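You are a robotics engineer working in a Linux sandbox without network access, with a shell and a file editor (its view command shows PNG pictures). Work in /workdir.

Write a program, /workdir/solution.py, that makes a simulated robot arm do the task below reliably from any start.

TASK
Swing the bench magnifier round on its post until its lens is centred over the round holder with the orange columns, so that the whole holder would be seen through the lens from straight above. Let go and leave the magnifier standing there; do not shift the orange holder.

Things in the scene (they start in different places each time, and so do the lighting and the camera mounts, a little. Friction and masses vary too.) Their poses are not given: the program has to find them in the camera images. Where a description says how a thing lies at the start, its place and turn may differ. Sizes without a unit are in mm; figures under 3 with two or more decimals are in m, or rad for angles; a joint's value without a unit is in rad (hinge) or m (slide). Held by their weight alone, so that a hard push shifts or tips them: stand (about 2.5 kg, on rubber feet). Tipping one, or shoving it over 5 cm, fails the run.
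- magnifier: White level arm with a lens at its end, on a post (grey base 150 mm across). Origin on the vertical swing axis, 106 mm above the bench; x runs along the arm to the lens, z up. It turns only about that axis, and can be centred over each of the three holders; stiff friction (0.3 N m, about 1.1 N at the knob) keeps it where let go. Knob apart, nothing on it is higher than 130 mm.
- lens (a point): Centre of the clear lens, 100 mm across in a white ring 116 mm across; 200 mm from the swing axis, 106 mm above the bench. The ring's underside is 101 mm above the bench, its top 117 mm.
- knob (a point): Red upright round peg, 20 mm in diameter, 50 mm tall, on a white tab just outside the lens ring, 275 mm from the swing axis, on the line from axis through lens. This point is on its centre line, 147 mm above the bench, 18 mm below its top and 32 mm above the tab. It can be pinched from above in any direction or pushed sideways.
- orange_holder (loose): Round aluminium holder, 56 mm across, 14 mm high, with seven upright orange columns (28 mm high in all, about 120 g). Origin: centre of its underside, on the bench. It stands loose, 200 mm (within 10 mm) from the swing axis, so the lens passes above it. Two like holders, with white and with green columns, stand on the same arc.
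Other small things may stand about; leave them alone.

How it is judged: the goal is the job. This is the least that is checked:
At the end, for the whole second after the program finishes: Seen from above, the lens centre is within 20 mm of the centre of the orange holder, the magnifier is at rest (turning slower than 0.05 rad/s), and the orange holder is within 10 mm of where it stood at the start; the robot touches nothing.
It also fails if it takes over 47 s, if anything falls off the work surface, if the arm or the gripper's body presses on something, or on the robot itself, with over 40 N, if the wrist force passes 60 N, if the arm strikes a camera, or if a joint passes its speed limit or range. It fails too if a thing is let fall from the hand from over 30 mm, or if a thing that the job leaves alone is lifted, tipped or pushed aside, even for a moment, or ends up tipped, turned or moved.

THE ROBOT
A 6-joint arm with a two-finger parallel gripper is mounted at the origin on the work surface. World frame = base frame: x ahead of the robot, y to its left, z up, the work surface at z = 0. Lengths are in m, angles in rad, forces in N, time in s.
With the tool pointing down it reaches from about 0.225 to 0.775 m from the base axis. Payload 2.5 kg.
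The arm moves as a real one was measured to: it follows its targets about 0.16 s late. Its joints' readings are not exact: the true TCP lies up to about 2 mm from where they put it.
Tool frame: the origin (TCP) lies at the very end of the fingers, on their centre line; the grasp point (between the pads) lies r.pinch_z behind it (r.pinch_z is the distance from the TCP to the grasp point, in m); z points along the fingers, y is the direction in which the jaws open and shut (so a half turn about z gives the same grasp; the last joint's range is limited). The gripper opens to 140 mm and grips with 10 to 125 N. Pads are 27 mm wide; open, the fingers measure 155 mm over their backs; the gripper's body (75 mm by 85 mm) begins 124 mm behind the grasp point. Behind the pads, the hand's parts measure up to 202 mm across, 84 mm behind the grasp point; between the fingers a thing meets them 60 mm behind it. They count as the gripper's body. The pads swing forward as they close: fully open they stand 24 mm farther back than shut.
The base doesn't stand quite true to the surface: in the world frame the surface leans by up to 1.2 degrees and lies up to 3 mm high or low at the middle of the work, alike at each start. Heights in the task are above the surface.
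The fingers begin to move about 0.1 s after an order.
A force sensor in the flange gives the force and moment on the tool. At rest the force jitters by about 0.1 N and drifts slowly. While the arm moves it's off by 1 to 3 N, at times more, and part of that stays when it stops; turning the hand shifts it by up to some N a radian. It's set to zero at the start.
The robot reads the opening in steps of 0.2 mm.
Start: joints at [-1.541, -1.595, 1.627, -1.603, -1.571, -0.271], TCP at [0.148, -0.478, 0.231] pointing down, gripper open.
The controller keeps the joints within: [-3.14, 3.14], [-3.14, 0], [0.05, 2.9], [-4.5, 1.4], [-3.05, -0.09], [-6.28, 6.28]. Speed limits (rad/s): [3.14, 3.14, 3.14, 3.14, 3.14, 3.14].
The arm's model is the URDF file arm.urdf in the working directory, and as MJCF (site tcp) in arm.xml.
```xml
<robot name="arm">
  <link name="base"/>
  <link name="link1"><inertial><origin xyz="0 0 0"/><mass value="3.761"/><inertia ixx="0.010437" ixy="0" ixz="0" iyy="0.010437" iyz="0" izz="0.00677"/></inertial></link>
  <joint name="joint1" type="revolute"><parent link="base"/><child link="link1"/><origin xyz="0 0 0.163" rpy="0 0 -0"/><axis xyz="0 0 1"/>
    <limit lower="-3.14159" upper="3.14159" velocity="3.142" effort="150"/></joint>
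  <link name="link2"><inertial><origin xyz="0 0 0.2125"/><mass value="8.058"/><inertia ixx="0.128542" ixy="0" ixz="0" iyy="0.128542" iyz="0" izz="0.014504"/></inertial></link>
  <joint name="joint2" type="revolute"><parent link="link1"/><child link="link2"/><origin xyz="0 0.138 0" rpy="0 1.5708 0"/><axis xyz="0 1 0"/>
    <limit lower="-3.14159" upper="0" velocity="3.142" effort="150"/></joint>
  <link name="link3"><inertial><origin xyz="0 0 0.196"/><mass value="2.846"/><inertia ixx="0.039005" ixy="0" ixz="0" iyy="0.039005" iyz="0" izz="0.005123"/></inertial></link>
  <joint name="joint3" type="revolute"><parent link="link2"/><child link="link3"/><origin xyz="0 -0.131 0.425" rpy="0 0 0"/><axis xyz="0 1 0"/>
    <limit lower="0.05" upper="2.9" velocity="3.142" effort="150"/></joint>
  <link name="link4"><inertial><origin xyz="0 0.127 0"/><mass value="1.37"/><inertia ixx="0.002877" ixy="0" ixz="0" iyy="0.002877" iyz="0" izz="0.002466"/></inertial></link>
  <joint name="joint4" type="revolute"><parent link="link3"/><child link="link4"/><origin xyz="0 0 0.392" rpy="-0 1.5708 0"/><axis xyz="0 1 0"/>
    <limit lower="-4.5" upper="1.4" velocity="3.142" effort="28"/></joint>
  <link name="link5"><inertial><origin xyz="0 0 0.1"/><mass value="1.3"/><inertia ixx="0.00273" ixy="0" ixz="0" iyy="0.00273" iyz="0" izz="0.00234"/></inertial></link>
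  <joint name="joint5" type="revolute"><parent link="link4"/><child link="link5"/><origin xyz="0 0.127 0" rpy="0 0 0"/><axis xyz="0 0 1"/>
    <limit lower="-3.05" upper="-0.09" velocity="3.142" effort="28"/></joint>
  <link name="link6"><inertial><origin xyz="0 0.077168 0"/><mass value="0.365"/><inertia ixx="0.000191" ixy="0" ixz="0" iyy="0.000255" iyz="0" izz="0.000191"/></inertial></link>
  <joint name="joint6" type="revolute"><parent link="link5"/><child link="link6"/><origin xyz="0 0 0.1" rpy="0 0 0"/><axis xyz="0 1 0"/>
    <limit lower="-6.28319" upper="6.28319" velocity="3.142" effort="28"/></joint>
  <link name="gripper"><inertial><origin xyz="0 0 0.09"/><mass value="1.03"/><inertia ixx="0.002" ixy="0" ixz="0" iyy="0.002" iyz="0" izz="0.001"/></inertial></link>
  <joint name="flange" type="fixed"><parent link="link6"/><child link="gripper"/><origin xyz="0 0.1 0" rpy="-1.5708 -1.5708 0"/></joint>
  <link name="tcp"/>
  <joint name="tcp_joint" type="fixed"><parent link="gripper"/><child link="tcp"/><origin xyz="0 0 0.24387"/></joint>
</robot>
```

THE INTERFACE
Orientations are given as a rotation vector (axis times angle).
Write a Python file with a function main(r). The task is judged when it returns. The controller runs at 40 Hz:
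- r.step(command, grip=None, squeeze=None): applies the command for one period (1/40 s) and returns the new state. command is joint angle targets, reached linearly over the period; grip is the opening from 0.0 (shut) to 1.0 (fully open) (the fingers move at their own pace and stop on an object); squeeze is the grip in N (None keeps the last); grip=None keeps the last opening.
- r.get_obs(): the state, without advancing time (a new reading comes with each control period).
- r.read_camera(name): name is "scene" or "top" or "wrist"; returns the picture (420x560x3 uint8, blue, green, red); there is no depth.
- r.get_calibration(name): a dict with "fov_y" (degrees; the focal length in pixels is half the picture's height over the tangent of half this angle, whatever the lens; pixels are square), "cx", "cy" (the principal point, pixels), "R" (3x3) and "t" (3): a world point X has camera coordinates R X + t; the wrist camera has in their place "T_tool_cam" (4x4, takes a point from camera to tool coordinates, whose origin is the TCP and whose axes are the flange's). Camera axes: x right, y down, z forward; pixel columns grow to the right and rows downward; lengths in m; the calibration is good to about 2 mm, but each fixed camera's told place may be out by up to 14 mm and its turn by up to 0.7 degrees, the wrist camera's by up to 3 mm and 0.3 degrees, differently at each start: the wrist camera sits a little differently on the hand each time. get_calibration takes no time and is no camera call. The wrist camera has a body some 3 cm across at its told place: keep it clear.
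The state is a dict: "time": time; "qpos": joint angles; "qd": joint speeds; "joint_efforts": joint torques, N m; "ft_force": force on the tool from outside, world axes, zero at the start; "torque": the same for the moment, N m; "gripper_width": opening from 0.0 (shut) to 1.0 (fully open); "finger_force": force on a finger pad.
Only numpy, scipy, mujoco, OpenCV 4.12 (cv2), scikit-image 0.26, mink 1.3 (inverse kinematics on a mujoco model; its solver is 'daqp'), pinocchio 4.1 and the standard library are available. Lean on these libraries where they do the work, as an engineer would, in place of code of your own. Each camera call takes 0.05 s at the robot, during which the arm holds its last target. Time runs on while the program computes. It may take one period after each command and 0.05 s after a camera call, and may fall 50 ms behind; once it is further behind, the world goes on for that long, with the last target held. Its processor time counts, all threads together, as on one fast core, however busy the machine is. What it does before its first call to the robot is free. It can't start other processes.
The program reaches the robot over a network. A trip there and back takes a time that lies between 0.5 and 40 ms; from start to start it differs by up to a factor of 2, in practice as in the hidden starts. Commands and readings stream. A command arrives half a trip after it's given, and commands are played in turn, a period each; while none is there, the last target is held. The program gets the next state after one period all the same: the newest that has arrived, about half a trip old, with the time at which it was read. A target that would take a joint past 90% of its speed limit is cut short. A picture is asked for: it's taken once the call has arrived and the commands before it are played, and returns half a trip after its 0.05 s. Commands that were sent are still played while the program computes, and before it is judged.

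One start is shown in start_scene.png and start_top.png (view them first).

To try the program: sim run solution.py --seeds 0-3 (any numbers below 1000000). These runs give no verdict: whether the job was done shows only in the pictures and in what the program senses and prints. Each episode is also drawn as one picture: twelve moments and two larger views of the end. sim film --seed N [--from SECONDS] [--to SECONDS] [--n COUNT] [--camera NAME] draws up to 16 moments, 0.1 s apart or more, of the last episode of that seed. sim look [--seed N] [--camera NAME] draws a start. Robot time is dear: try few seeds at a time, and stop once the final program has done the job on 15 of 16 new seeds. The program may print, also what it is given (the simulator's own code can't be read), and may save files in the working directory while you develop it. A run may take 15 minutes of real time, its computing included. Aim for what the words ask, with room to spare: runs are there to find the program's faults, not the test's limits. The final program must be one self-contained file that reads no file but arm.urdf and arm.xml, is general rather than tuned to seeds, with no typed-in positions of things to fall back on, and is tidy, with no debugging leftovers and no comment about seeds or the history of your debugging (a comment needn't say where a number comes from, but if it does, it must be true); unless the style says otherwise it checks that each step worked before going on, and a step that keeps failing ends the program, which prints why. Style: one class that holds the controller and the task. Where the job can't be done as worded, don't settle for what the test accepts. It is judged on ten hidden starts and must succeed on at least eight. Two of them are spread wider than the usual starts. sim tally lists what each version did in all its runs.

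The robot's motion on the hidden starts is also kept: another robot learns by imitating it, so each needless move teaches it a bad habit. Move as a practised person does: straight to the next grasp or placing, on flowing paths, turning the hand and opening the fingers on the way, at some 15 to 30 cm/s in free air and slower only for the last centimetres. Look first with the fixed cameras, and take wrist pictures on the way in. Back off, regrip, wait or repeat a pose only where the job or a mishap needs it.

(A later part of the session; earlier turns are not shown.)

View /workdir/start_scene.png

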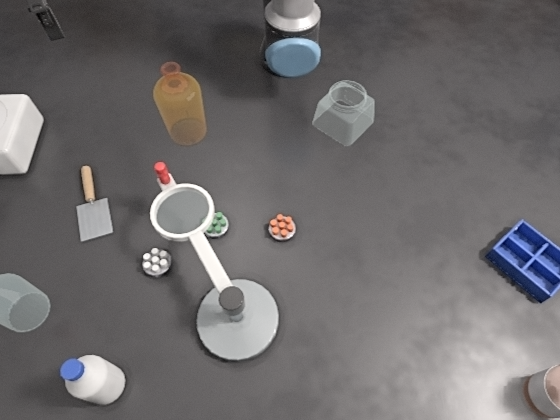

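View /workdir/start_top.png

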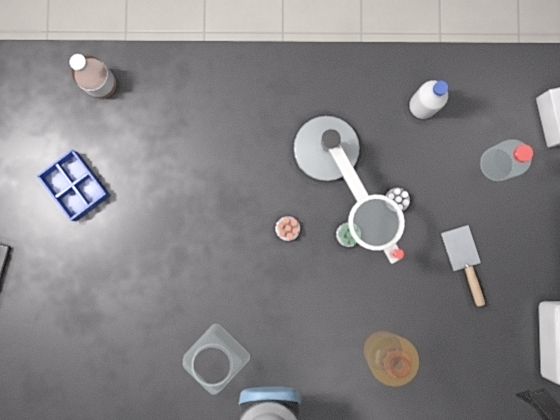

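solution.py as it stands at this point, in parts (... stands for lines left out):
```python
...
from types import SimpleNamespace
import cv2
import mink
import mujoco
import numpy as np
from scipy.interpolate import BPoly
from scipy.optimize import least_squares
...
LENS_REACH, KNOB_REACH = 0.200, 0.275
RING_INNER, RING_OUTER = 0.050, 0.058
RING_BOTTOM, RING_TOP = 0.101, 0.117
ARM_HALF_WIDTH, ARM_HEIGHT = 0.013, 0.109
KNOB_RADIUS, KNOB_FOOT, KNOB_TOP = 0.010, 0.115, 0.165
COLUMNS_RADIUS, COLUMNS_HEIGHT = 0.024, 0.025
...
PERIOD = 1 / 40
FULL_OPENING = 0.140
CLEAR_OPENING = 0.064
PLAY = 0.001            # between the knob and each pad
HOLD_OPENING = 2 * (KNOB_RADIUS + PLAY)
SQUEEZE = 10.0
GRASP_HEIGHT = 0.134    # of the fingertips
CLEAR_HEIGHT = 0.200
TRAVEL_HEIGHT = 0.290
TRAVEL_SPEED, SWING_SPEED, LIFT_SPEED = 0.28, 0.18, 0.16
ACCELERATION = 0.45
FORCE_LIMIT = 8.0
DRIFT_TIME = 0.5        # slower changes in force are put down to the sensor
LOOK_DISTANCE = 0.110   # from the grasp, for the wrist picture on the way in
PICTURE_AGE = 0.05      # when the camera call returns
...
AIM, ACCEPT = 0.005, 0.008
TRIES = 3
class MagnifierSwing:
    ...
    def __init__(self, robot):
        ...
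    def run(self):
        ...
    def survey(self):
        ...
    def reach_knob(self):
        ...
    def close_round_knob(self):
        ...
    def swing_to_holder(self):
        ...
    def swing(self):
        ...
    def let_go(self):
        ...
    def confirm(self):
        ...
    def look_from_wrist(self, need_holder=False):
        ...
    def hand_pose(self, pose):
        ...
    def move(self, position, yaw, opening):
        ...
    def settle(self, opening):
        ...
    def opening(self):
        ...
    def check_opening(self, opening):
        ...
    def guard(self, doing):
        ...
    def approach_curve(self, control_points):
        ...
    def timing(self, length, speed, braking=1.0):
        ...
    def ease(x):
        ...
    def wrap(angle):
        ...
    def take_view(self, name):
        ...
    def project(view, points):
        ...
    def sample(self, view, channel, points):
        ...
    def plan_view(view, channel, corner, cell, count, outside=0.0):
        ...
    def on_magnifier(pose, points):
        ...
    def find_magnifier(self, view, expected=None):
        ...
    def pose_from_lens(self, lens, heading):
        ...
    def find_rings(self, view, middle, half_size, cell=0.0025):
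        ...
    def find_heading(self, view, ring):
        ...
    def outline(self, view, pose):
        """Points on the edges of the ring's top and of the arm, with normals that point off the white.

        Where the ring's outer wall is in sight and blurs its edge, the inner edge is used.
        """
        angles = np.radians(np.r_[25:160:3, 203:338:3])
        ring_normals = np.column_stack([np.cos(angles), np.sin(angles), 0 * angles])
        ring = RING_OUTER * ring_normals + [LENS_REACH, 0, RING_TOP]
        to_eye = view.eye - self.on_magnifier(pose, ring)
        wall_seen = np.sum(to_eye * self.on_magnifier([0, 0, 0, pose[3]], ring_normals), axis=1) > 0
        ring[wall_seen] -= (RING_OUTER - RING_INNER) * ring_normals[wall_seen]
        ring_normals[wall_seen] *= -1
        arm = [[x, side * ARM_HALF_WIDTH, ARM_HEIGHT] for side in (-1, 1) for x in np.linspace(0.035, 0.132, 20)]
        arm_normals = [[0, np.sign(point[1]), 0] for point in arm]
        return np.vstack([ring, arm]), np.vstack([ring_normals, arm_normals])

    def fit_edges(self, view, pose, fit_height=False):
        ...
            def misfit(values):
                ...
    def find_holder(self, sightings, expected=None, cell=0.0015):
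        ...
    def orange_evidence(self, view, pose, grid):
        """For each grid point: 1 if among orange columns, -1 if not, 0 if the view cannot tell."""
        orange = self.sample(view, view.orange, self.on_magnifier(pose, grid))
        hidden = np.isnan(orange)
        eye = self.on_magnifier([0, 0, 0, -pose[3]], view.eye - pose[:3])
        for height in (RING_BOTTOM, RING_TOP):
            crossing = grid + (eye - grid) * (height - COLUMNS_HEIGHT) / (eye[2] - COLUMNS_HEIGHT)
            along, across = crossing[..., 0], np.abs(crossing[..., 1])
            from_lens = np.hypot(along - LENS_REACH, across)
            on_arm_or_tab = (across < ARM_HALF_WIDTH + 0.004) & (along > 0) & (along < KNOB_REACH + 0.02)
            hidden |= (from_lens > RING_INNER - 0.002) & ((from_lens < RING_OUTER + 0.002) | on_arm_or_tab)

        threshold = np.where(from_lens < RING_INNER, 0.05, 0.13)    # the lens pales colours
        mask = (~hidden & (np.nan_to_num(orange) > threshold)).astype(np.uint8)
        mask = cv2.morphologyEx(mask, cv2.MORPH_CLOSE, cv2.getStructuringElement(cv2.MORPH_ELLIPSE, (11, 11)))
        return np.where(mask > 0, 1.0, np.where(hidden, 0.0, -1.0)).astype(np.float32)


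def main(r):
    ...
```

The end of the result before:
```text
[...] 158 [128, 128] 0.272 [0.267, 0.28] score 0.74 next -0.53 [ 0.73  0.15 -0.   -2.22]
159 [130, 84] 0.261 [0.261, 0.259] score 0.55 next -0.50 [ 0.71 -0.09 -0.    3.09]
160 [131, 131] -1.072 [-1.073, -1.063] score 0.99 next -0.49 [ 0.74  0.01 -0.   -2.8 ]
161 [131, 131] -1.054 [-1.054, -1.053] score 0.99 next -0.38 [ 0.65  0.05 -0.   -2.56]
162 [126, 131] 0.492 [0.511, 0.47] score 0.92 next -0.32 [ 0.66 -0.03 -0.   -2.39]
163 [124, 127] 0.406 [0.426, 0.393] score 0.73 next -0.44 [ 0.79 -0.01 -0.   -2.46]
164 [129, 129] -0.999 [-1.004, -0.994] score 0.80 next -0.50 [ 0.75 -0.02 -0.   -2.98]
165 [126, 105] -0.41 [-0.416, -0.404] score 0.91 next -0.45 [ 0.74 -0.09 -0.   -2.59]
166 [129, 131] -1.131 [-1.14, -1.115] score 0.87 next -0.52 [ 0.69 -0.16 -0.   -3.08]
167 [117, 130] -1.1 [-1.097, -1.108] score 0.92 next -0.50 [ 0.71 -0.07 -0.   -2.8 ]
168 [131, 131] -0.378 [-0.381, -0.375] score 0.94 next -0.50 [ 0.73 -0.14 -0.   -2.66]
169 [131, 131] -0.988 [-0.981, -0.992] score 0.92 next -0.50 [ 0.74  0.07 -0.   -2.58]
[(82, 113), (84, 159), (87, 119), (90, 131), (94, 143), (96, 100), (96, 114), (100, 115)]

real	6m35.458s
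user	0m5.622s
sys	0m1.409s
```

```bash
cd /workdir; sed -n 1,290p solution.py; awk 'length>110' solution.py | wc -l
cat solution.py - > fault.py <<'E'


def main(r):
    m=MagnifierSwing(r); g=m.guard; n=[0]
    def guard(d):
        if 'swing' in d:
            n[0]+=1
            if n[0]==35: raise RuntimeError('injected fault')
        g(d)
    m.guard=guard; m.run()
E
sim run fault.py --seeds 103
```

```text
"""Swing the bench magnifier until its lens is centred over the orange holder.

The fixed cameras find the magnifier and the holder, and a wrist picture on the way
in refines both. The fingers close round the knob with a little play, as on a crank
handle, so that they drive it along its arc but cannot drag or tip the stand. With
the jaws along the arc the wrist camera looks down through the lens, and checks the
result before and after letting go.

A magnifier pose is (x, y, bench, heading): the foot of the swing axis in the world
frame, and the direction from the axis to the lens.
"""
from types import SimpleNamespace

import cv2
import mink
import mujoco
import numpy as np
from scipy.interpolate import BPoly
from scipy.optimize import least_squares

# The magnifier and the holder; heights are above the bench.
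LENS_REACH, KNOB_REACH = 0.200, 0.275
RING_INNER, RING_OUTER = 0.050, 0.058
RING_BOTTOM, RING_TOP = 0.101, 0.117
ARM_HALF_WIDTH, ARM_HEIGHT = 0.013, 0.109
KNOB_RADIUS, KNOB_FOOT, KNOB_TOP = 0.010, 0.115, 0.165
COLUMNS_RADIUS, COLUMNS_HEIGHT = 0.024, 0.025

# The hand.
PERIOD = 1 / 40
FULL_OPENING = 0.140
CLEAR_OPENING = 0.064
PLAY = 0.001            # between the knob and each pad
HOLD_OPENING = 2 * (KNOB_RADIUS + PLAY)
SQUEEZE = 10.0
GRASP_HEIGHT = 0.134    # of the fingertips
CLEAR_HEIGHT = 0.200
TRAVEL_HEIGHT = 0.290
TRAVEL_SPEED, SWING_SPEED, LIFT_SPEED = 0.28, 0.18, 0.16
ACCELERATION = 0.45
FORCE_LIMIT = 8.0
DRIFT_TIME = 0.5        # slower changes in force are put down to the sensor
LOOK_DISTANCE = 0.110   # from the grasp, for the wrist picture on the way in
PICTURE_AGE = 0.05      # when the camera call returns

# How far the lens may be from the holder along the arc, and how often a step is tried.
AIM, ACCEPT = 0.005, 0.008
TRIES = 3


class MagnifierSwing:
    """The controller and the task. A step that goes wrong raises RuntimeError."""

    def __init__(self, robot):
        cv2.setNumThreads(1)
        self.robot = robot
        model = mujoco.MjModel.from_xml_path("arm.xml")
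        self.commanded = mink.Configuration(model)
        self.measured = mink.Configuration(model)
        self.tcp_task = mink.FrameTask("tcp", "site", position_cost=1.0, orientation_cost=0.5)
        self.joint_limits = [mink.ConfigurationLimit(model)]

        self.state = robot.get_obs()
        self.commanded.update(np.array(self.state["qpos"]))
        tcp = self.commanded.get_transform_frame_to_world("tcp", "site")
        self.position = tcp.translation().copy()
        tool_x = tcp.rotation().as_matrix()[:, 0]
        self.yaw = np.arctan2(tool_x[1], tool_x[0])
        self.free_force = np.array(self.state["ft_force"])

        self.pose = None    # the magnifier, as last seen
        self.turn = None    # the angle that it has still to be swung by

    # ------------------------------------------------------------------ the task

    def run(self):
        for _ in range(TRIES):
            try:
                if self.pose is None:
                    self.survey()
                self.reach_knob()
                self.close_round_knob()
                self.swing_to_holder()
                self.let_go()
                self.confirm()
                return
            except RuntimeError as failure:
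                print(f"Step failed: {failure}")
                if self.pose is not None:
                    self.let_go()
        print(f"Giving up after {TRIES} tries.")

    def survey(self):
        """Find the magnifier and the holder with the fixed cameras."""
        views = [self.take_view(name) for name in ("top", "scene")]
        sightings = [(view, self.find_magnifier(view)) for view in views]
        sightings = [(view, pose) for view, pose in sightings if pose is not None]
        if not sightings:
            raise RuntimeError("the fixed cameras do not show the magnifier")
        turn = self.find_holder(sightings)
        if turn is None:
            raise RuntimeError("the fixed cameras do not show the orange holder")
        poses = np.array([pose for _, pose in sightings])
        poses[:, 3] = np.unwrap(poses[:, 3])
        self.pose, self.turn = poses.mean(axis=0), turn

    def reach_knob(self):
        """Travel in one curve that ends straight down, with the jaws astride the knob."""
        start, start_yaw = self.position, self.yaw
        goal, goal_yaw = self.hand_pose(self.pose)
        distance = np.linalg.norm((goal - start)[:2])
        high = start[2] + (TRAVEL_HEIGHT - start[2]) * min(1.0, distance / 0.2)
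        early = np.append((0.85 * start + 0.15 * goal)[:2], high)
        over = np.append(goal[:2], high)
        path = self.approach_curve([start, early, over, over, over, goal])

        to_go = np.linalg.norm(path - goal, axis=1)
        look = int(np.argmax(to_go < LOOK_DISTANCE))
        for point, share in zip(path[:look], self.ease(np.linspace(0, 1, look))):
            self.move(point, start_yaw + share * (goal_yaw - start_yaw), CLEAR_OPENING)

        # Steer onto the knob as the wrist camera sees it before the fingertips pass its top.
        self.look_from_wrist()
        new_goal, new_yaw = self.hand_pose(self.pose)
        shift, old_yaw = new_goal - goal, self.yaw
        room = max(to_go[look] - (KNOB_TOP - GRASP_HEIGHT), 0.01)
        for point, left in zip(path[look:], to_go[look:]):
            share = self.ease((to_go[look] - left) / room)
            self.move(point + share * shift, old_yaw + share * (new_yaw - old_yaw),
                      CLEAR_OPENING if left > 0.001 else HOLD_OPENING)
            self.guard("coming down round the knob")

    def close_round_knob(self):
        """Let the fingers finish closing, and see that the knob is between the pads."""
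        self.settle(HOLD_OPENING)
        self.check_opening(HOLD_OPENING)
        self.look_from_wrist()
        miss = np.linalg.norm(self.hand_pose(self.pose)[0] - self.position)
        if miss > 0.010:
            raise RuntimeError(f"the knob is {miss * 1000:.0f} mm from the middle of the jaws")

    def swing_to_holder(self):
        for _ in range(TRIES):
            self.swing()
            self.look_from_wrist(need_holder=True)
            if abs(self.turn) * LENS_REACH < AIM:
                return
        raise RuntimeError("the lens does not come to rest over the holder")

    def swing(self):
        """Lead the knob along its arc, turning the hand with it."""
        offset = self.position - self.pose[:3]
        self.pose[3] = begin = np.arctan2(offset[1], offset[0])
        turn = self.turn + np.sign(self.turn) * PLAY / KNOB_REACH
        point, yaw = self.hand_pose(self.pose)
        off_arc, off_yaw = self.position - point, self.yaw - yaw
        for share in self.timing(abs(turn) * KNOB_REACH, SWING_SPEED):
            self.pose[3], self.turn = begin + share * turn, (1 - share) * turn
            point, yaw = self.hand_pose(self.pose)
            self.move(point + (1 - share) * off_arc, yaw + (1 - share) * off_yaw, HOLD_OPENING)
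            self.guard("swinging the magnifier")
        self.settle(HOLD_OPENING)

    def let_go(self):
        """Open the fingers and rise clear of the knob."""
        start = self.position
        rise = max(0.0, self.pose[2] + CLEAR_HEIGHT - start[2])
        for share in self.timing(rise, LIFT_SPEED):
            self.move(start + [0, 0, share * rise], self.yaw, CLEAR_OPENING)
        self.settle(CLEAR_OPENING)

    def confirm(self):
        self.check_opening(CLEAR_OPENING)
        self.look_from_wrist(need_holder=True)
        miss = abs(self.turn) * LENS_REACH
        if miss > ACCEPT:
            raise RuntimeError(f"after letting go the lens is {miss * 1000:.0f} mm off the holder")
        print(f"Done: along its arc the lens is {miss * 1000:.1f} mm from the holder's centre.")

    def look_from_wrist(self, need_holder=False):
        """Update the magnifier's pose and, if the holder is in view, the turn still to go."""
        view = self.take_view("wrist")
        pose = self.find_magnifier(view, expected=self.pose)
        if pose is None:
            raise RuntimeError("the wrist camera does not show the magnifier")
        self.pose = pose
        turn = self.find_holder([(view, pose)], expected=self.turn)
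        if turn is None and need_holder:
            turn = self.find_holder([(view, pose)])
        if turn is not None:
            self.turn = turn
        elif need_holder:
            raise RuntimeError("the wrist camera does not show the orange holder")

    def hand_pose(self, pose):
        """The TCP and yaw that hold the knob: jaws along the arc, camera over the lens."""
        yaw = self.yaw + self.wrap(pose[3] + np.pi - self.yaw)
        return self.on_magnifier(pose, [KNOB_REACH, 0, GRASP_HEIGHT]), yaw

    # ------------------------------------------------------------------ motion

    def move(self, position, yaw, opening):
        """Command one period towards a TCP position, pointing down, with tool x at `yaw`."""
        rotation = mink.SO3.from_z_radians(yaw) @ mink.SO3.from_x_radians(np.pi)
        self.tcp_task.set_target(mink.SE3.from_rotation_and_translation(rotation, position))
        for _ in range(2):
            velocity = mink.solve_ik(self.commanded, [self.tcp_task], PERIOD, "daqp",
                                     damping=1e-6, limits=self.joint_limits)
            self.commanded.integrate_inplace(velocity, PERIOD)
        self.state = self.robot.step(self.commanded.q, grip=opening / FULL_OPENING, squeeze=SQUEEZE)
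        self.position, self.yaw = np.array(position), yaw
        self.free_force += (self.state["ft_force"] - self.free_force) * PERIOD / DRIFT_TIME

    def settle(self, opening):
        """Let the lagging arm and the fingers catch up with their last targets."""
        for _ in range(round(1.0 / PERIOD)):
            self.move(self.position, self.yaw, opening)
            if np.abs(self.state["qd"]).max() < 0.03 and abs(self.opening() - opening) < 0.001:
                return

    def opening(self):
        return self.state["gripper_width"] * FULL_OPENING

    def check_opening(self, opening):
        if abs(self.opening() - opening) > 0.002:
            raise RuntimeError(f"the fingers stopped at {self.opening() * 1000:.0f} mm, not {opening * 1000:.0f} mm")

    def guard(self, doing):
        push = np.linalg.norm(self.state["ft_force"] - self.free_force)
        if push > FORCE_LIMIT:
            raise RuntimeError(f"met {push:.0f} N while {doing}")

    def approach_curve(self, control_points):
        """One point per period along a Bezier curve, slowing gently at its end."""
        points = BPoly(np.array(control_points)[:, None], [0, 1])(np.linspace(0, 1, 300))
        along = np.append(0, np.cumsum(np.linalg.norm(np.diff(points, axis=0), axis=1)))
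        covered = self.timing(along[-1], TRAVEL_SPEED, braking=1.8) * along[-1]
        return np.column_stack([np.interp(covered, along, column) for column in points.T])

    def timing(self, length, speed, braking=1.0):
        """The share of `length` covered at each period; `braking` stretches the slowing down."""
        ramps = (1 + braking) / 2
        speed = min(speed, np.sqrt(max(length, 1e-4) * ACCELERATION / ramps))
        ramp = speed / ACCELERATION
        duration = max(length, 1e-4) / speed + ramps * ramp
        count = int(np.ceil(duration / PERIOD))
        t = (np.arange(count) + 0.5) * duration / count
        covered = np.cumsum(self.ease(t / ramp) * self.ease((duration - t) / (braking * ramp)))
        return covered / covered[-1]

    @staticmethod
    def ease(x):
        x = np.clip(x, 0, 1)
        return x * x * (3 - 2 * x)

    @staticmethod
    def wrap(angle):
        return (angle + np.pi) % (2 * np.pi) - np.pi

    # ------------------------------------------------------------------ cameras

    def take_view(self, name):
        image = self.robot.read_camera(name)
        calibration = self.robot.get_calibration(name)
        if name == "wrist":
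            state = self.robot.get_obs()
            self.measured.update(np.array(state["qpos"]) - PICTURE_AGE * np.array(state["qd"]))
            tool = self.measured.get_transform_frame_to_world("tcp", "site").as_matrix()
            extrinsics = np.linalg.inv(tool @ calibration["T_tool_cam"])[:3]
        else:
            extrinsics = np.column_stack([calibration["R"], calibration["t"]])
        focal = image.shape[0] / 2 / np.tan(np.radians(calibration["fov_y"]) / 2)
        intrinsics = np.array([[focal, 0, calibration["cx"]], [0, focal, calibration["cy"]], [0, 0, 1]])
        bench_colour = np.median(image[::8, ::8].reshape(-1, 3), axis=0)
        gains = (bench_colour.mean() / bench_colour).astype(np.float32)
        blue, green, red = (gain * channel for gain, channel in zip(gains, cv2.split(image)))
        brightness = np.maximum(red, 60)
        return SimpleNamespace(
            projection=intrinsics @ extrinsics,
            eye=-extrinsics[:, :3].T @ extrinsics[:, 3],
            white=np.minimum(np.minimum(blue, green), red),
            red=(red - green - np.abs(green - blue)) / brightness,
            orange=np.min([red - blue, 3 * (red - green), 6 * (green - blue)], axis=0) / brightness)

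    @staticmethod
    def project(view, points):
        pixels = points @ view.projection[:, :3].T + view.projection[:, 3]
        return pixels[..., :2] / pixels[..., 2:]

    def sample(self, view, channel, points):
3
seed 103: ran (10.62 s, 0.13 s of it while the program computed)
  peaks (forces smoothed over 0.04 s; joint_speed as a share of its limit): {'wrist_N': 2.44, 'joint_speed': 0.42}
  printed:
    Step failed: injected fault
    Done: along its arc the lens is 1.7 mm from the holder's centre.
seed 103 drawn, picture: /workdir/pics/film_15_103.png
1 run
```

```bash
cd /workdir; python3 - <<'E'
s=open('solution.py').read()
def rep(a,b):
    global s
    assert a in s,a
    s=s.replace(a,b)
rep("""handle, so that they drive it along its arc but cannot drag or tip the stand. With
the jaws along the arc the wrist camera looks down through the lens, and checks the
result before and after letting go.""","""handle, so that they drive it along its arc while small errors in the path slide out
instead of loading the stand. With the jaws along the arc the wrist camera looks down
through the lens, and checks the result before and after letting go.""")
rep("PICTURE_AGE = 0.05      # when the camera call returns\n","""
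# The pictures.
PICTURE_AGE = 0.05      # when the camera call returns
EDGE_STEEPNESS = 4000   # grey levels per metre
EDGE_POINTS = 45        # the fewest outline points that make a sighting
""")
rep("> 4000","> EDGE_STEEPNESS");rep("< 45:","< EDGE_POINTS:");rep(">= 45 ",">= EDGE_POINTS ")
rep('''        if abs(self.opening() - opening) > 0.002:
            raise RuntimeError(f"the fingers stopped at {self.opening() * 1000:.0f} mm, not {opening * 1000:.0f} mm")''','''        width = self.opening()
        if abs(width - opening) > 0.002:
            raise RuntimeError(f"the fingers stopped at {width * 1000:.0f} mm, not {opening * 1000:.0f} mm")''')
rep('''        arm = [[x, side * ARM_HALF_WIDTH, ARM_HEIGHT] for side''','''        arm = [[x, side * ARM_HALF_WIDTH, ARM_HEIGHT]
               for side''')
rep('''        mask = cv2.morphologyEx(mask, cv2.MORPH_CLOSE, cv2.getStructuringElement(cv2.MORPH_ELLIPSE, (11, 11)))''','''        column_gap = cv2.getStructuringElement(cv2.MORPH_ELLIPSE, (11, 11))
        mask = cv2.morphologyEx(mask, cv2.MORPH_CLOSE, column_gap)''')
rep('''    def swing_to_holder(self):
''','''    def swing_to_holder(self):
        """Swing, look through the lens, and correct only if it is off."""
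''')
rep('''    def confirm(self):
''','''    def confirm(self):
        """See that the hand is off the knob and the lens has stayed over the holder."""
''')
open('solution.py','w').write(s)
E
sim run solution.py --seeds 2000-2007
```

```text
seed 2000: ran (7.47 s, 0.05 s of it while the program computed)
  peaks (forces smoothed over 0.04 s; joint_speed as a share of its limit): {'wrist_N': 2.16, 'joint_speed': 0.3}
  printed:
    Done: along its arc the lens is 1.1 mm from the holder's centre.
seed 2001: ran (8.23 s, 0.05 s of it while the program computed)
  peaks (forces smoothed over 0.04 s; joint_speed as a share of its limit): {'wrist_N': 2.43, 'joint_speed': 0.36}
  printed:
    Done: along its arc the lens is 1.5 mm from the holder's centre.
seed 2002: ran (8.42 s, 0.06 s of it while the program computed)
  peaks (forces smoothed over 0.04 s; joint_speed as a share of its limit): {'wrist_N': 2.33, 'joint_speed': 0.34}
  printed:
    Done: along its arc the lens is 1.0 mm from the holder's centre.
seed 2003: ran (7.49 s, 0.07 s of it while the program computed)
  peaks (forces smoothed over 0.04 s; joint_speed as a share of its limit): {'wrist_N': 2.2, 'joint_speed': 0.31}
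  printed:
    Done: along its arc the lens is 0.4 mm from the holder's centre.
seed 2004: ran (6.81 s)
  peaks (forces smoothed over 0.04 s; joint_speed as a share of its limit): {'wrist_N': 2.16, 'joint_speed': 0.27}
  printed:
    Done: along its arc the lens is 0.5 mm from the holder's centre.
seed 2005: ran (7.46 s, 0.05 s of it while the program computed)
  peaks (forces smoothed over 0.04 s; joint_speed as a share of its limit): {'wrist_N': 2.23, 'joint_speed': 0.24}
  printed:
    Done: along its arc the lens is 0.7 mm from the holder's centre.
seed 2006: ran (7.32 s, 0.07 s of it while the program computed)
  peaks (forces smoothed over 0.04 s; joint_speed as a share of its limit): {'wrist_N': 2.36, 'joint_speed': 0.33}
  printed:
    Done: along its arc the lens is 2.8 mm from the holder's centre.
seed 2007: ran (7.07 s, 0.05 s of it while the program computed)
  peaks (forces smoothed over 0.04 s; joint_speed as a share of its limit): {'wrist_N': 2.36, 'joint_speed': 0.3}
  printed:
    Done: along its arc the lens is 1.8 mm from the holder's centre.
seed 2000 drawn, picture: /workdir/pics/film_23_2000.png
seed 2001 drawn, picture: /workdir/pics/film_23_2001.png
seed 2002 drawn, picture: /workdir/pics/film_23_2002.png
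seed 2003 drawn, picture: /workdir/pics/film_23_2003.png
seed 2004 drawn, picture: /workdir/pics/film_23_2004.png
seed 2005 drawn, picture: /workdir/pics/film_23_2005.png
seed 2006 drawn, picture: /workdir/pics/film_23_2006.png
seed 2007 drawn, picture: /workdir/pics/film_23_2007.png
8 run
```

```bash
cd /workdir; sim run solution.py --seeds 2008-2015 | grep -v drawn; python3 -c "
import cv2,glob,numpy as np
I=[cv2.imread(glob.glob(f'pics/film_*_{s}.png')[0]) for s in range(2000,2016)]
T=[np.hstack([i[675:975,150:410],cv2.resize(i[715:1090,680:1105],(340,300))]) for i in I]
T+=[T[0]*0]*2
cv2.imwrite('/tmp/o.png',np.vstack([np.hstack(T[k:k+3]) for k in range(0,18,3)]))"; sim tally
```

View /tmp/o.png

View /workdir/pics/film_23_2002.png

```text
seed 2008: ran (7.56 s, 0.09 s of it while the program computed)
  peaks (forces smoothed over 0.04 s; joint_speed as a share of its limit): {'wrist_N': 2.32, 'joint_speed': 0.31}
  printed:
    Done: along its arc the lens is 1.0 mm from the holder's centre.
seed 2009: ran (7.3 s, 0.05 s of it while the program computed)
  peaks (forces smoothed over 0.04 s; joint_speed as a share of its limit): {'wrist_N': 2.21, 'joint_speed': 0.23}
  printed:
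    Done: along its arc the lens is 0.8 mm from the holder's centre.
seed 2010: ran (7.13 s, 0.07 s of it while the program computed)
  peaks (forces smoothed over 0.04 s; joint_speed as a share of its limit): {'wrist_N': 2.32, 'joint_speed': 0.24}
  printed:
    Done: along its arc the lens is 0.7 mm from the holder's centre.
seed 2011: ran (8.38 s, 0.06 s of it while the program computed)
  peaks (forces smoothed over 0.04 s; joint_speed as a share of its limit): {'wrist_N': 2.31, 'joint_speed': 0.33}
  printed:
    Done: along its arc the lens is 1.7 mm from the holder's centre.
seed 2012: ran (6.94 s)
  peaks (forces smoothed over 0.04 s; joint_speed as a share of its limit): {'wrist_N': 2.33, 'joint_speed': 0.25}
  printed:
    Done: along its arc the lens is 0.2 mm from the holder's centre.
seed 2013: ran (6.88 s, 0.07 s of it while the program computed)
  peaks (forces smoothed over 0.04 s; joint_speed as a share of its limit): {'wrist_N': 2.3, 'joint_speed': 0.31}
  printed:
    Done: along its arc the lens is 0.8 mm from the holder's centre.
seed 2014: ran (8.91 s, 0.08 s of it while the program computed)
  peaks (forces smoothed over 0.04 s; joint_speed as a share of its limit): {'wrist_N': 2.35, 'joint_speed': 0.32}
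  printed:
    Done: along its arc the lens is 3.3 mm from the holder's centre.
seed 2015: ran (6.94 s, 0.06 s of it while the program computed)
  peaks (forces smoothed over 0.04 s; joint_speed as a share of its limit): {'wrist_N': 2.19, 'joint_speed': 0.33}
  printed:
    Done: along its arc the lens is 0.5 mm from the holder's centre.
8 run
version 1, grab.py: 8 runs, on seeds 1-8; peak wrist force 0 N, highest fall 0 mm, largest shift of a thing to be left alone 0 mm
version 2, dev.py: 1 runs, on seeds 1; peak wrist force 2 N, highest fall 0 mm, largest shift of a thing to be left alone 0 mm
version 3, dev.py: 5 runs, on seeds 4-8; peak wrist force 2 N, highest fall 0 mm, largest shift of a thing to be left alone 0 mm
version 4, fault.py: 1 runs, on seeds 103; peak wrist force 2 N, highest fall 0 mm, largest shift of a thing to be left alone 0 mm
version 5, solution.py as it stands: 16 runs, on seeds 2000-2015; peak wrist force 2 N, highest fall 0 mm, largest shift of a thing to be left alone 0 mm
```

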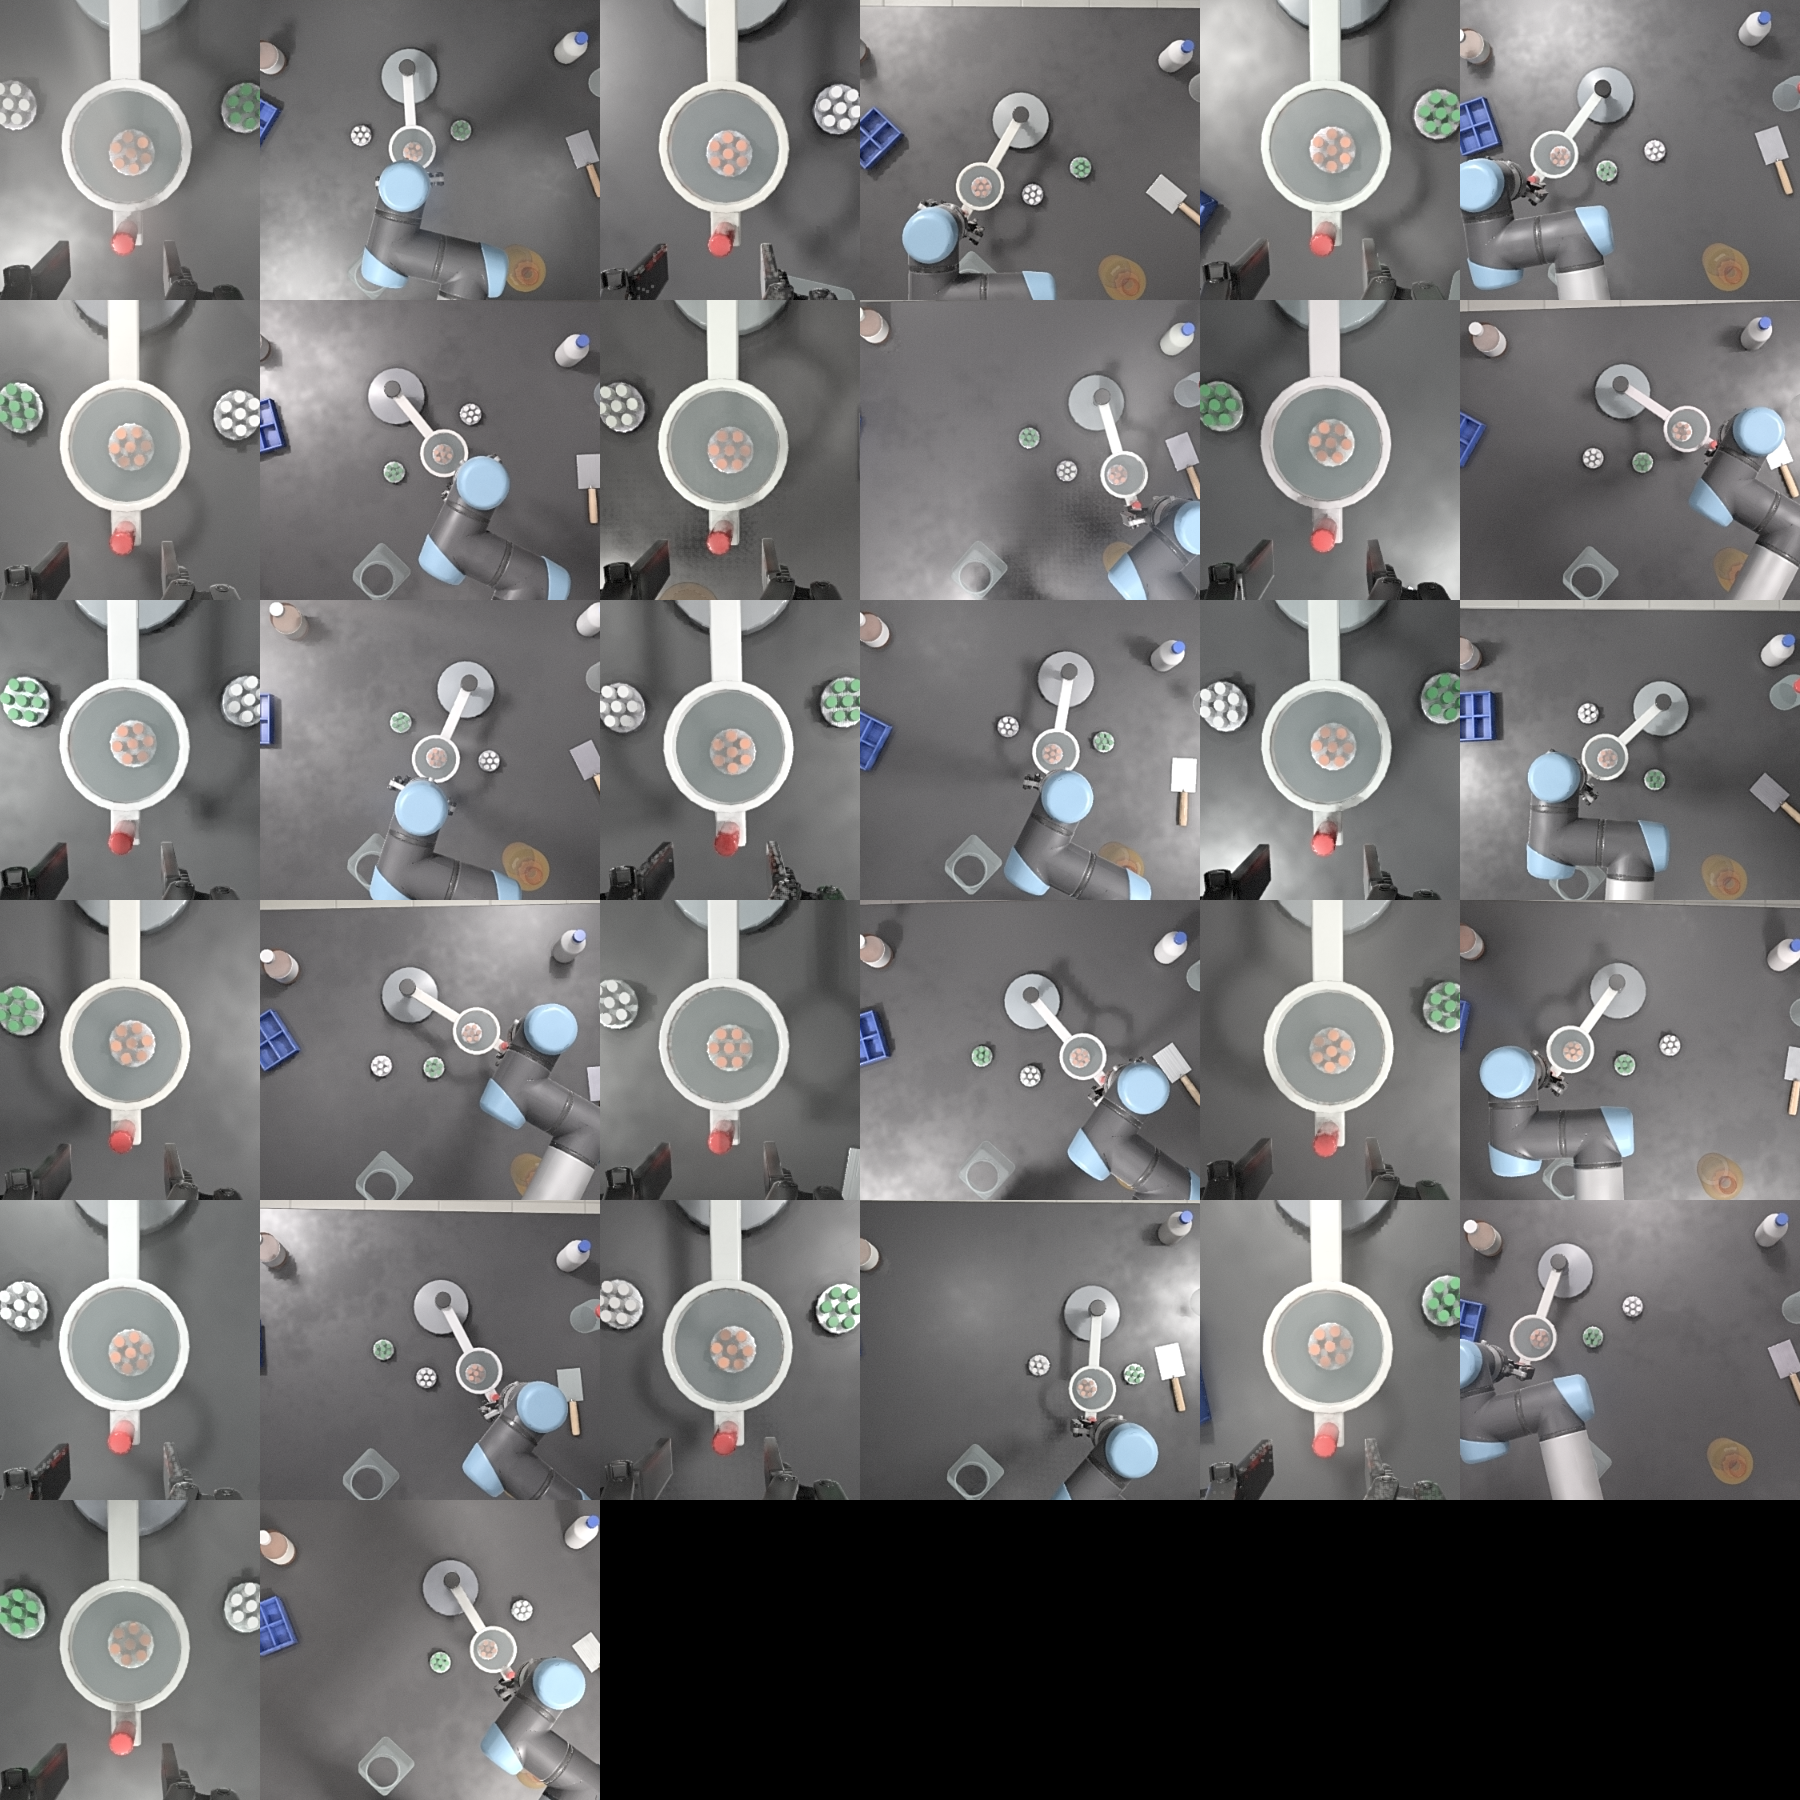

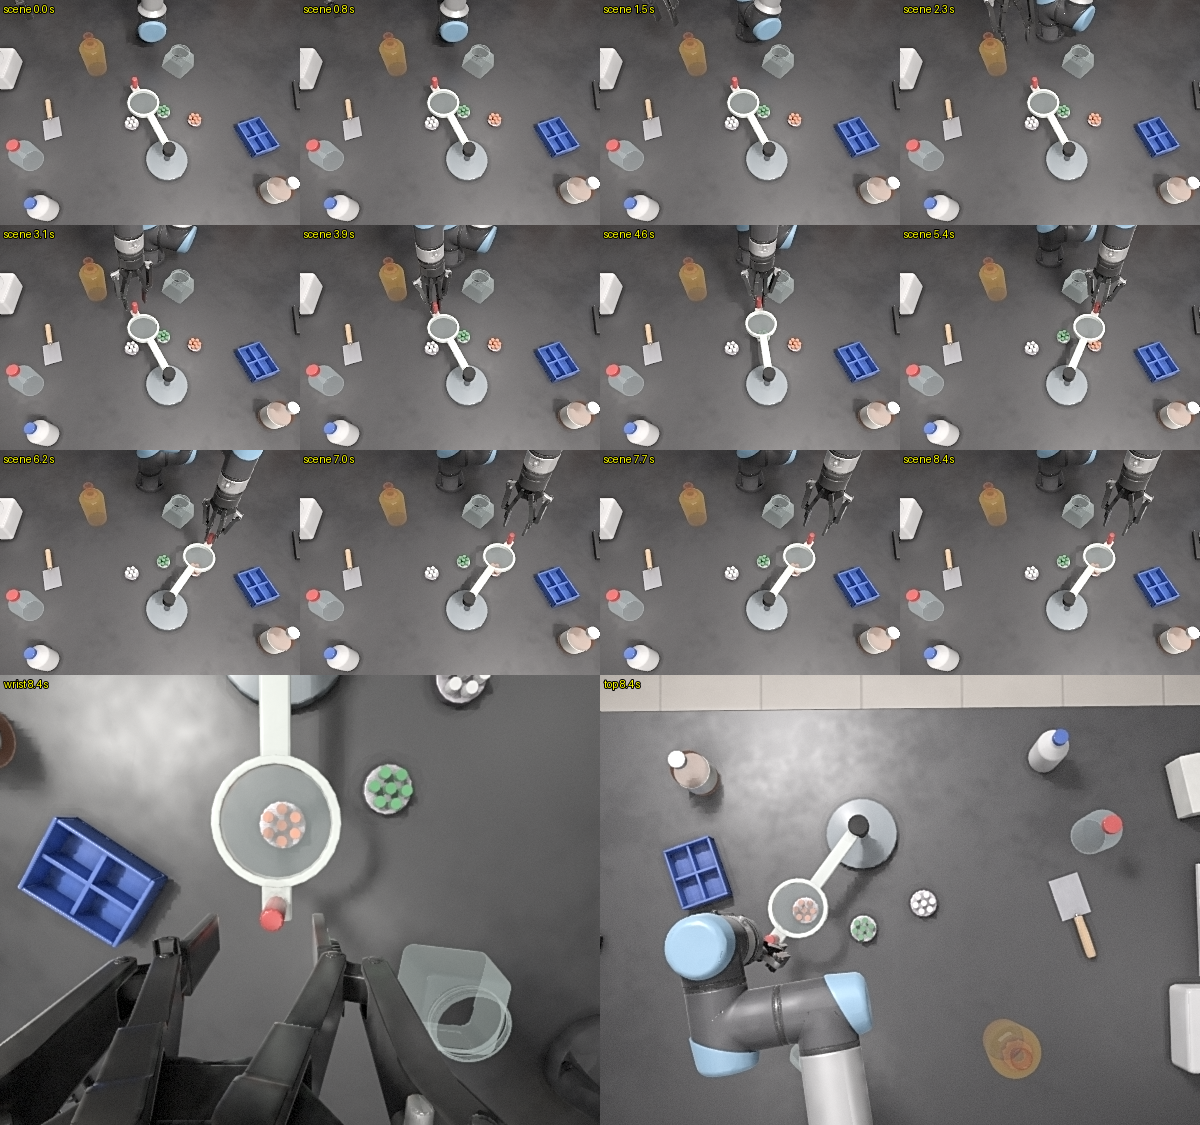

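```bash
cd /workdir; rm -rf dev.py devtail.py fault.py grab.py off.py rv.py st.py data looks __pycache__; ls; python3 -B -c "import solution"
```

```text
arm.urdf
arm.xml
pics
solution.py
start_scene.png
start_top.png
```

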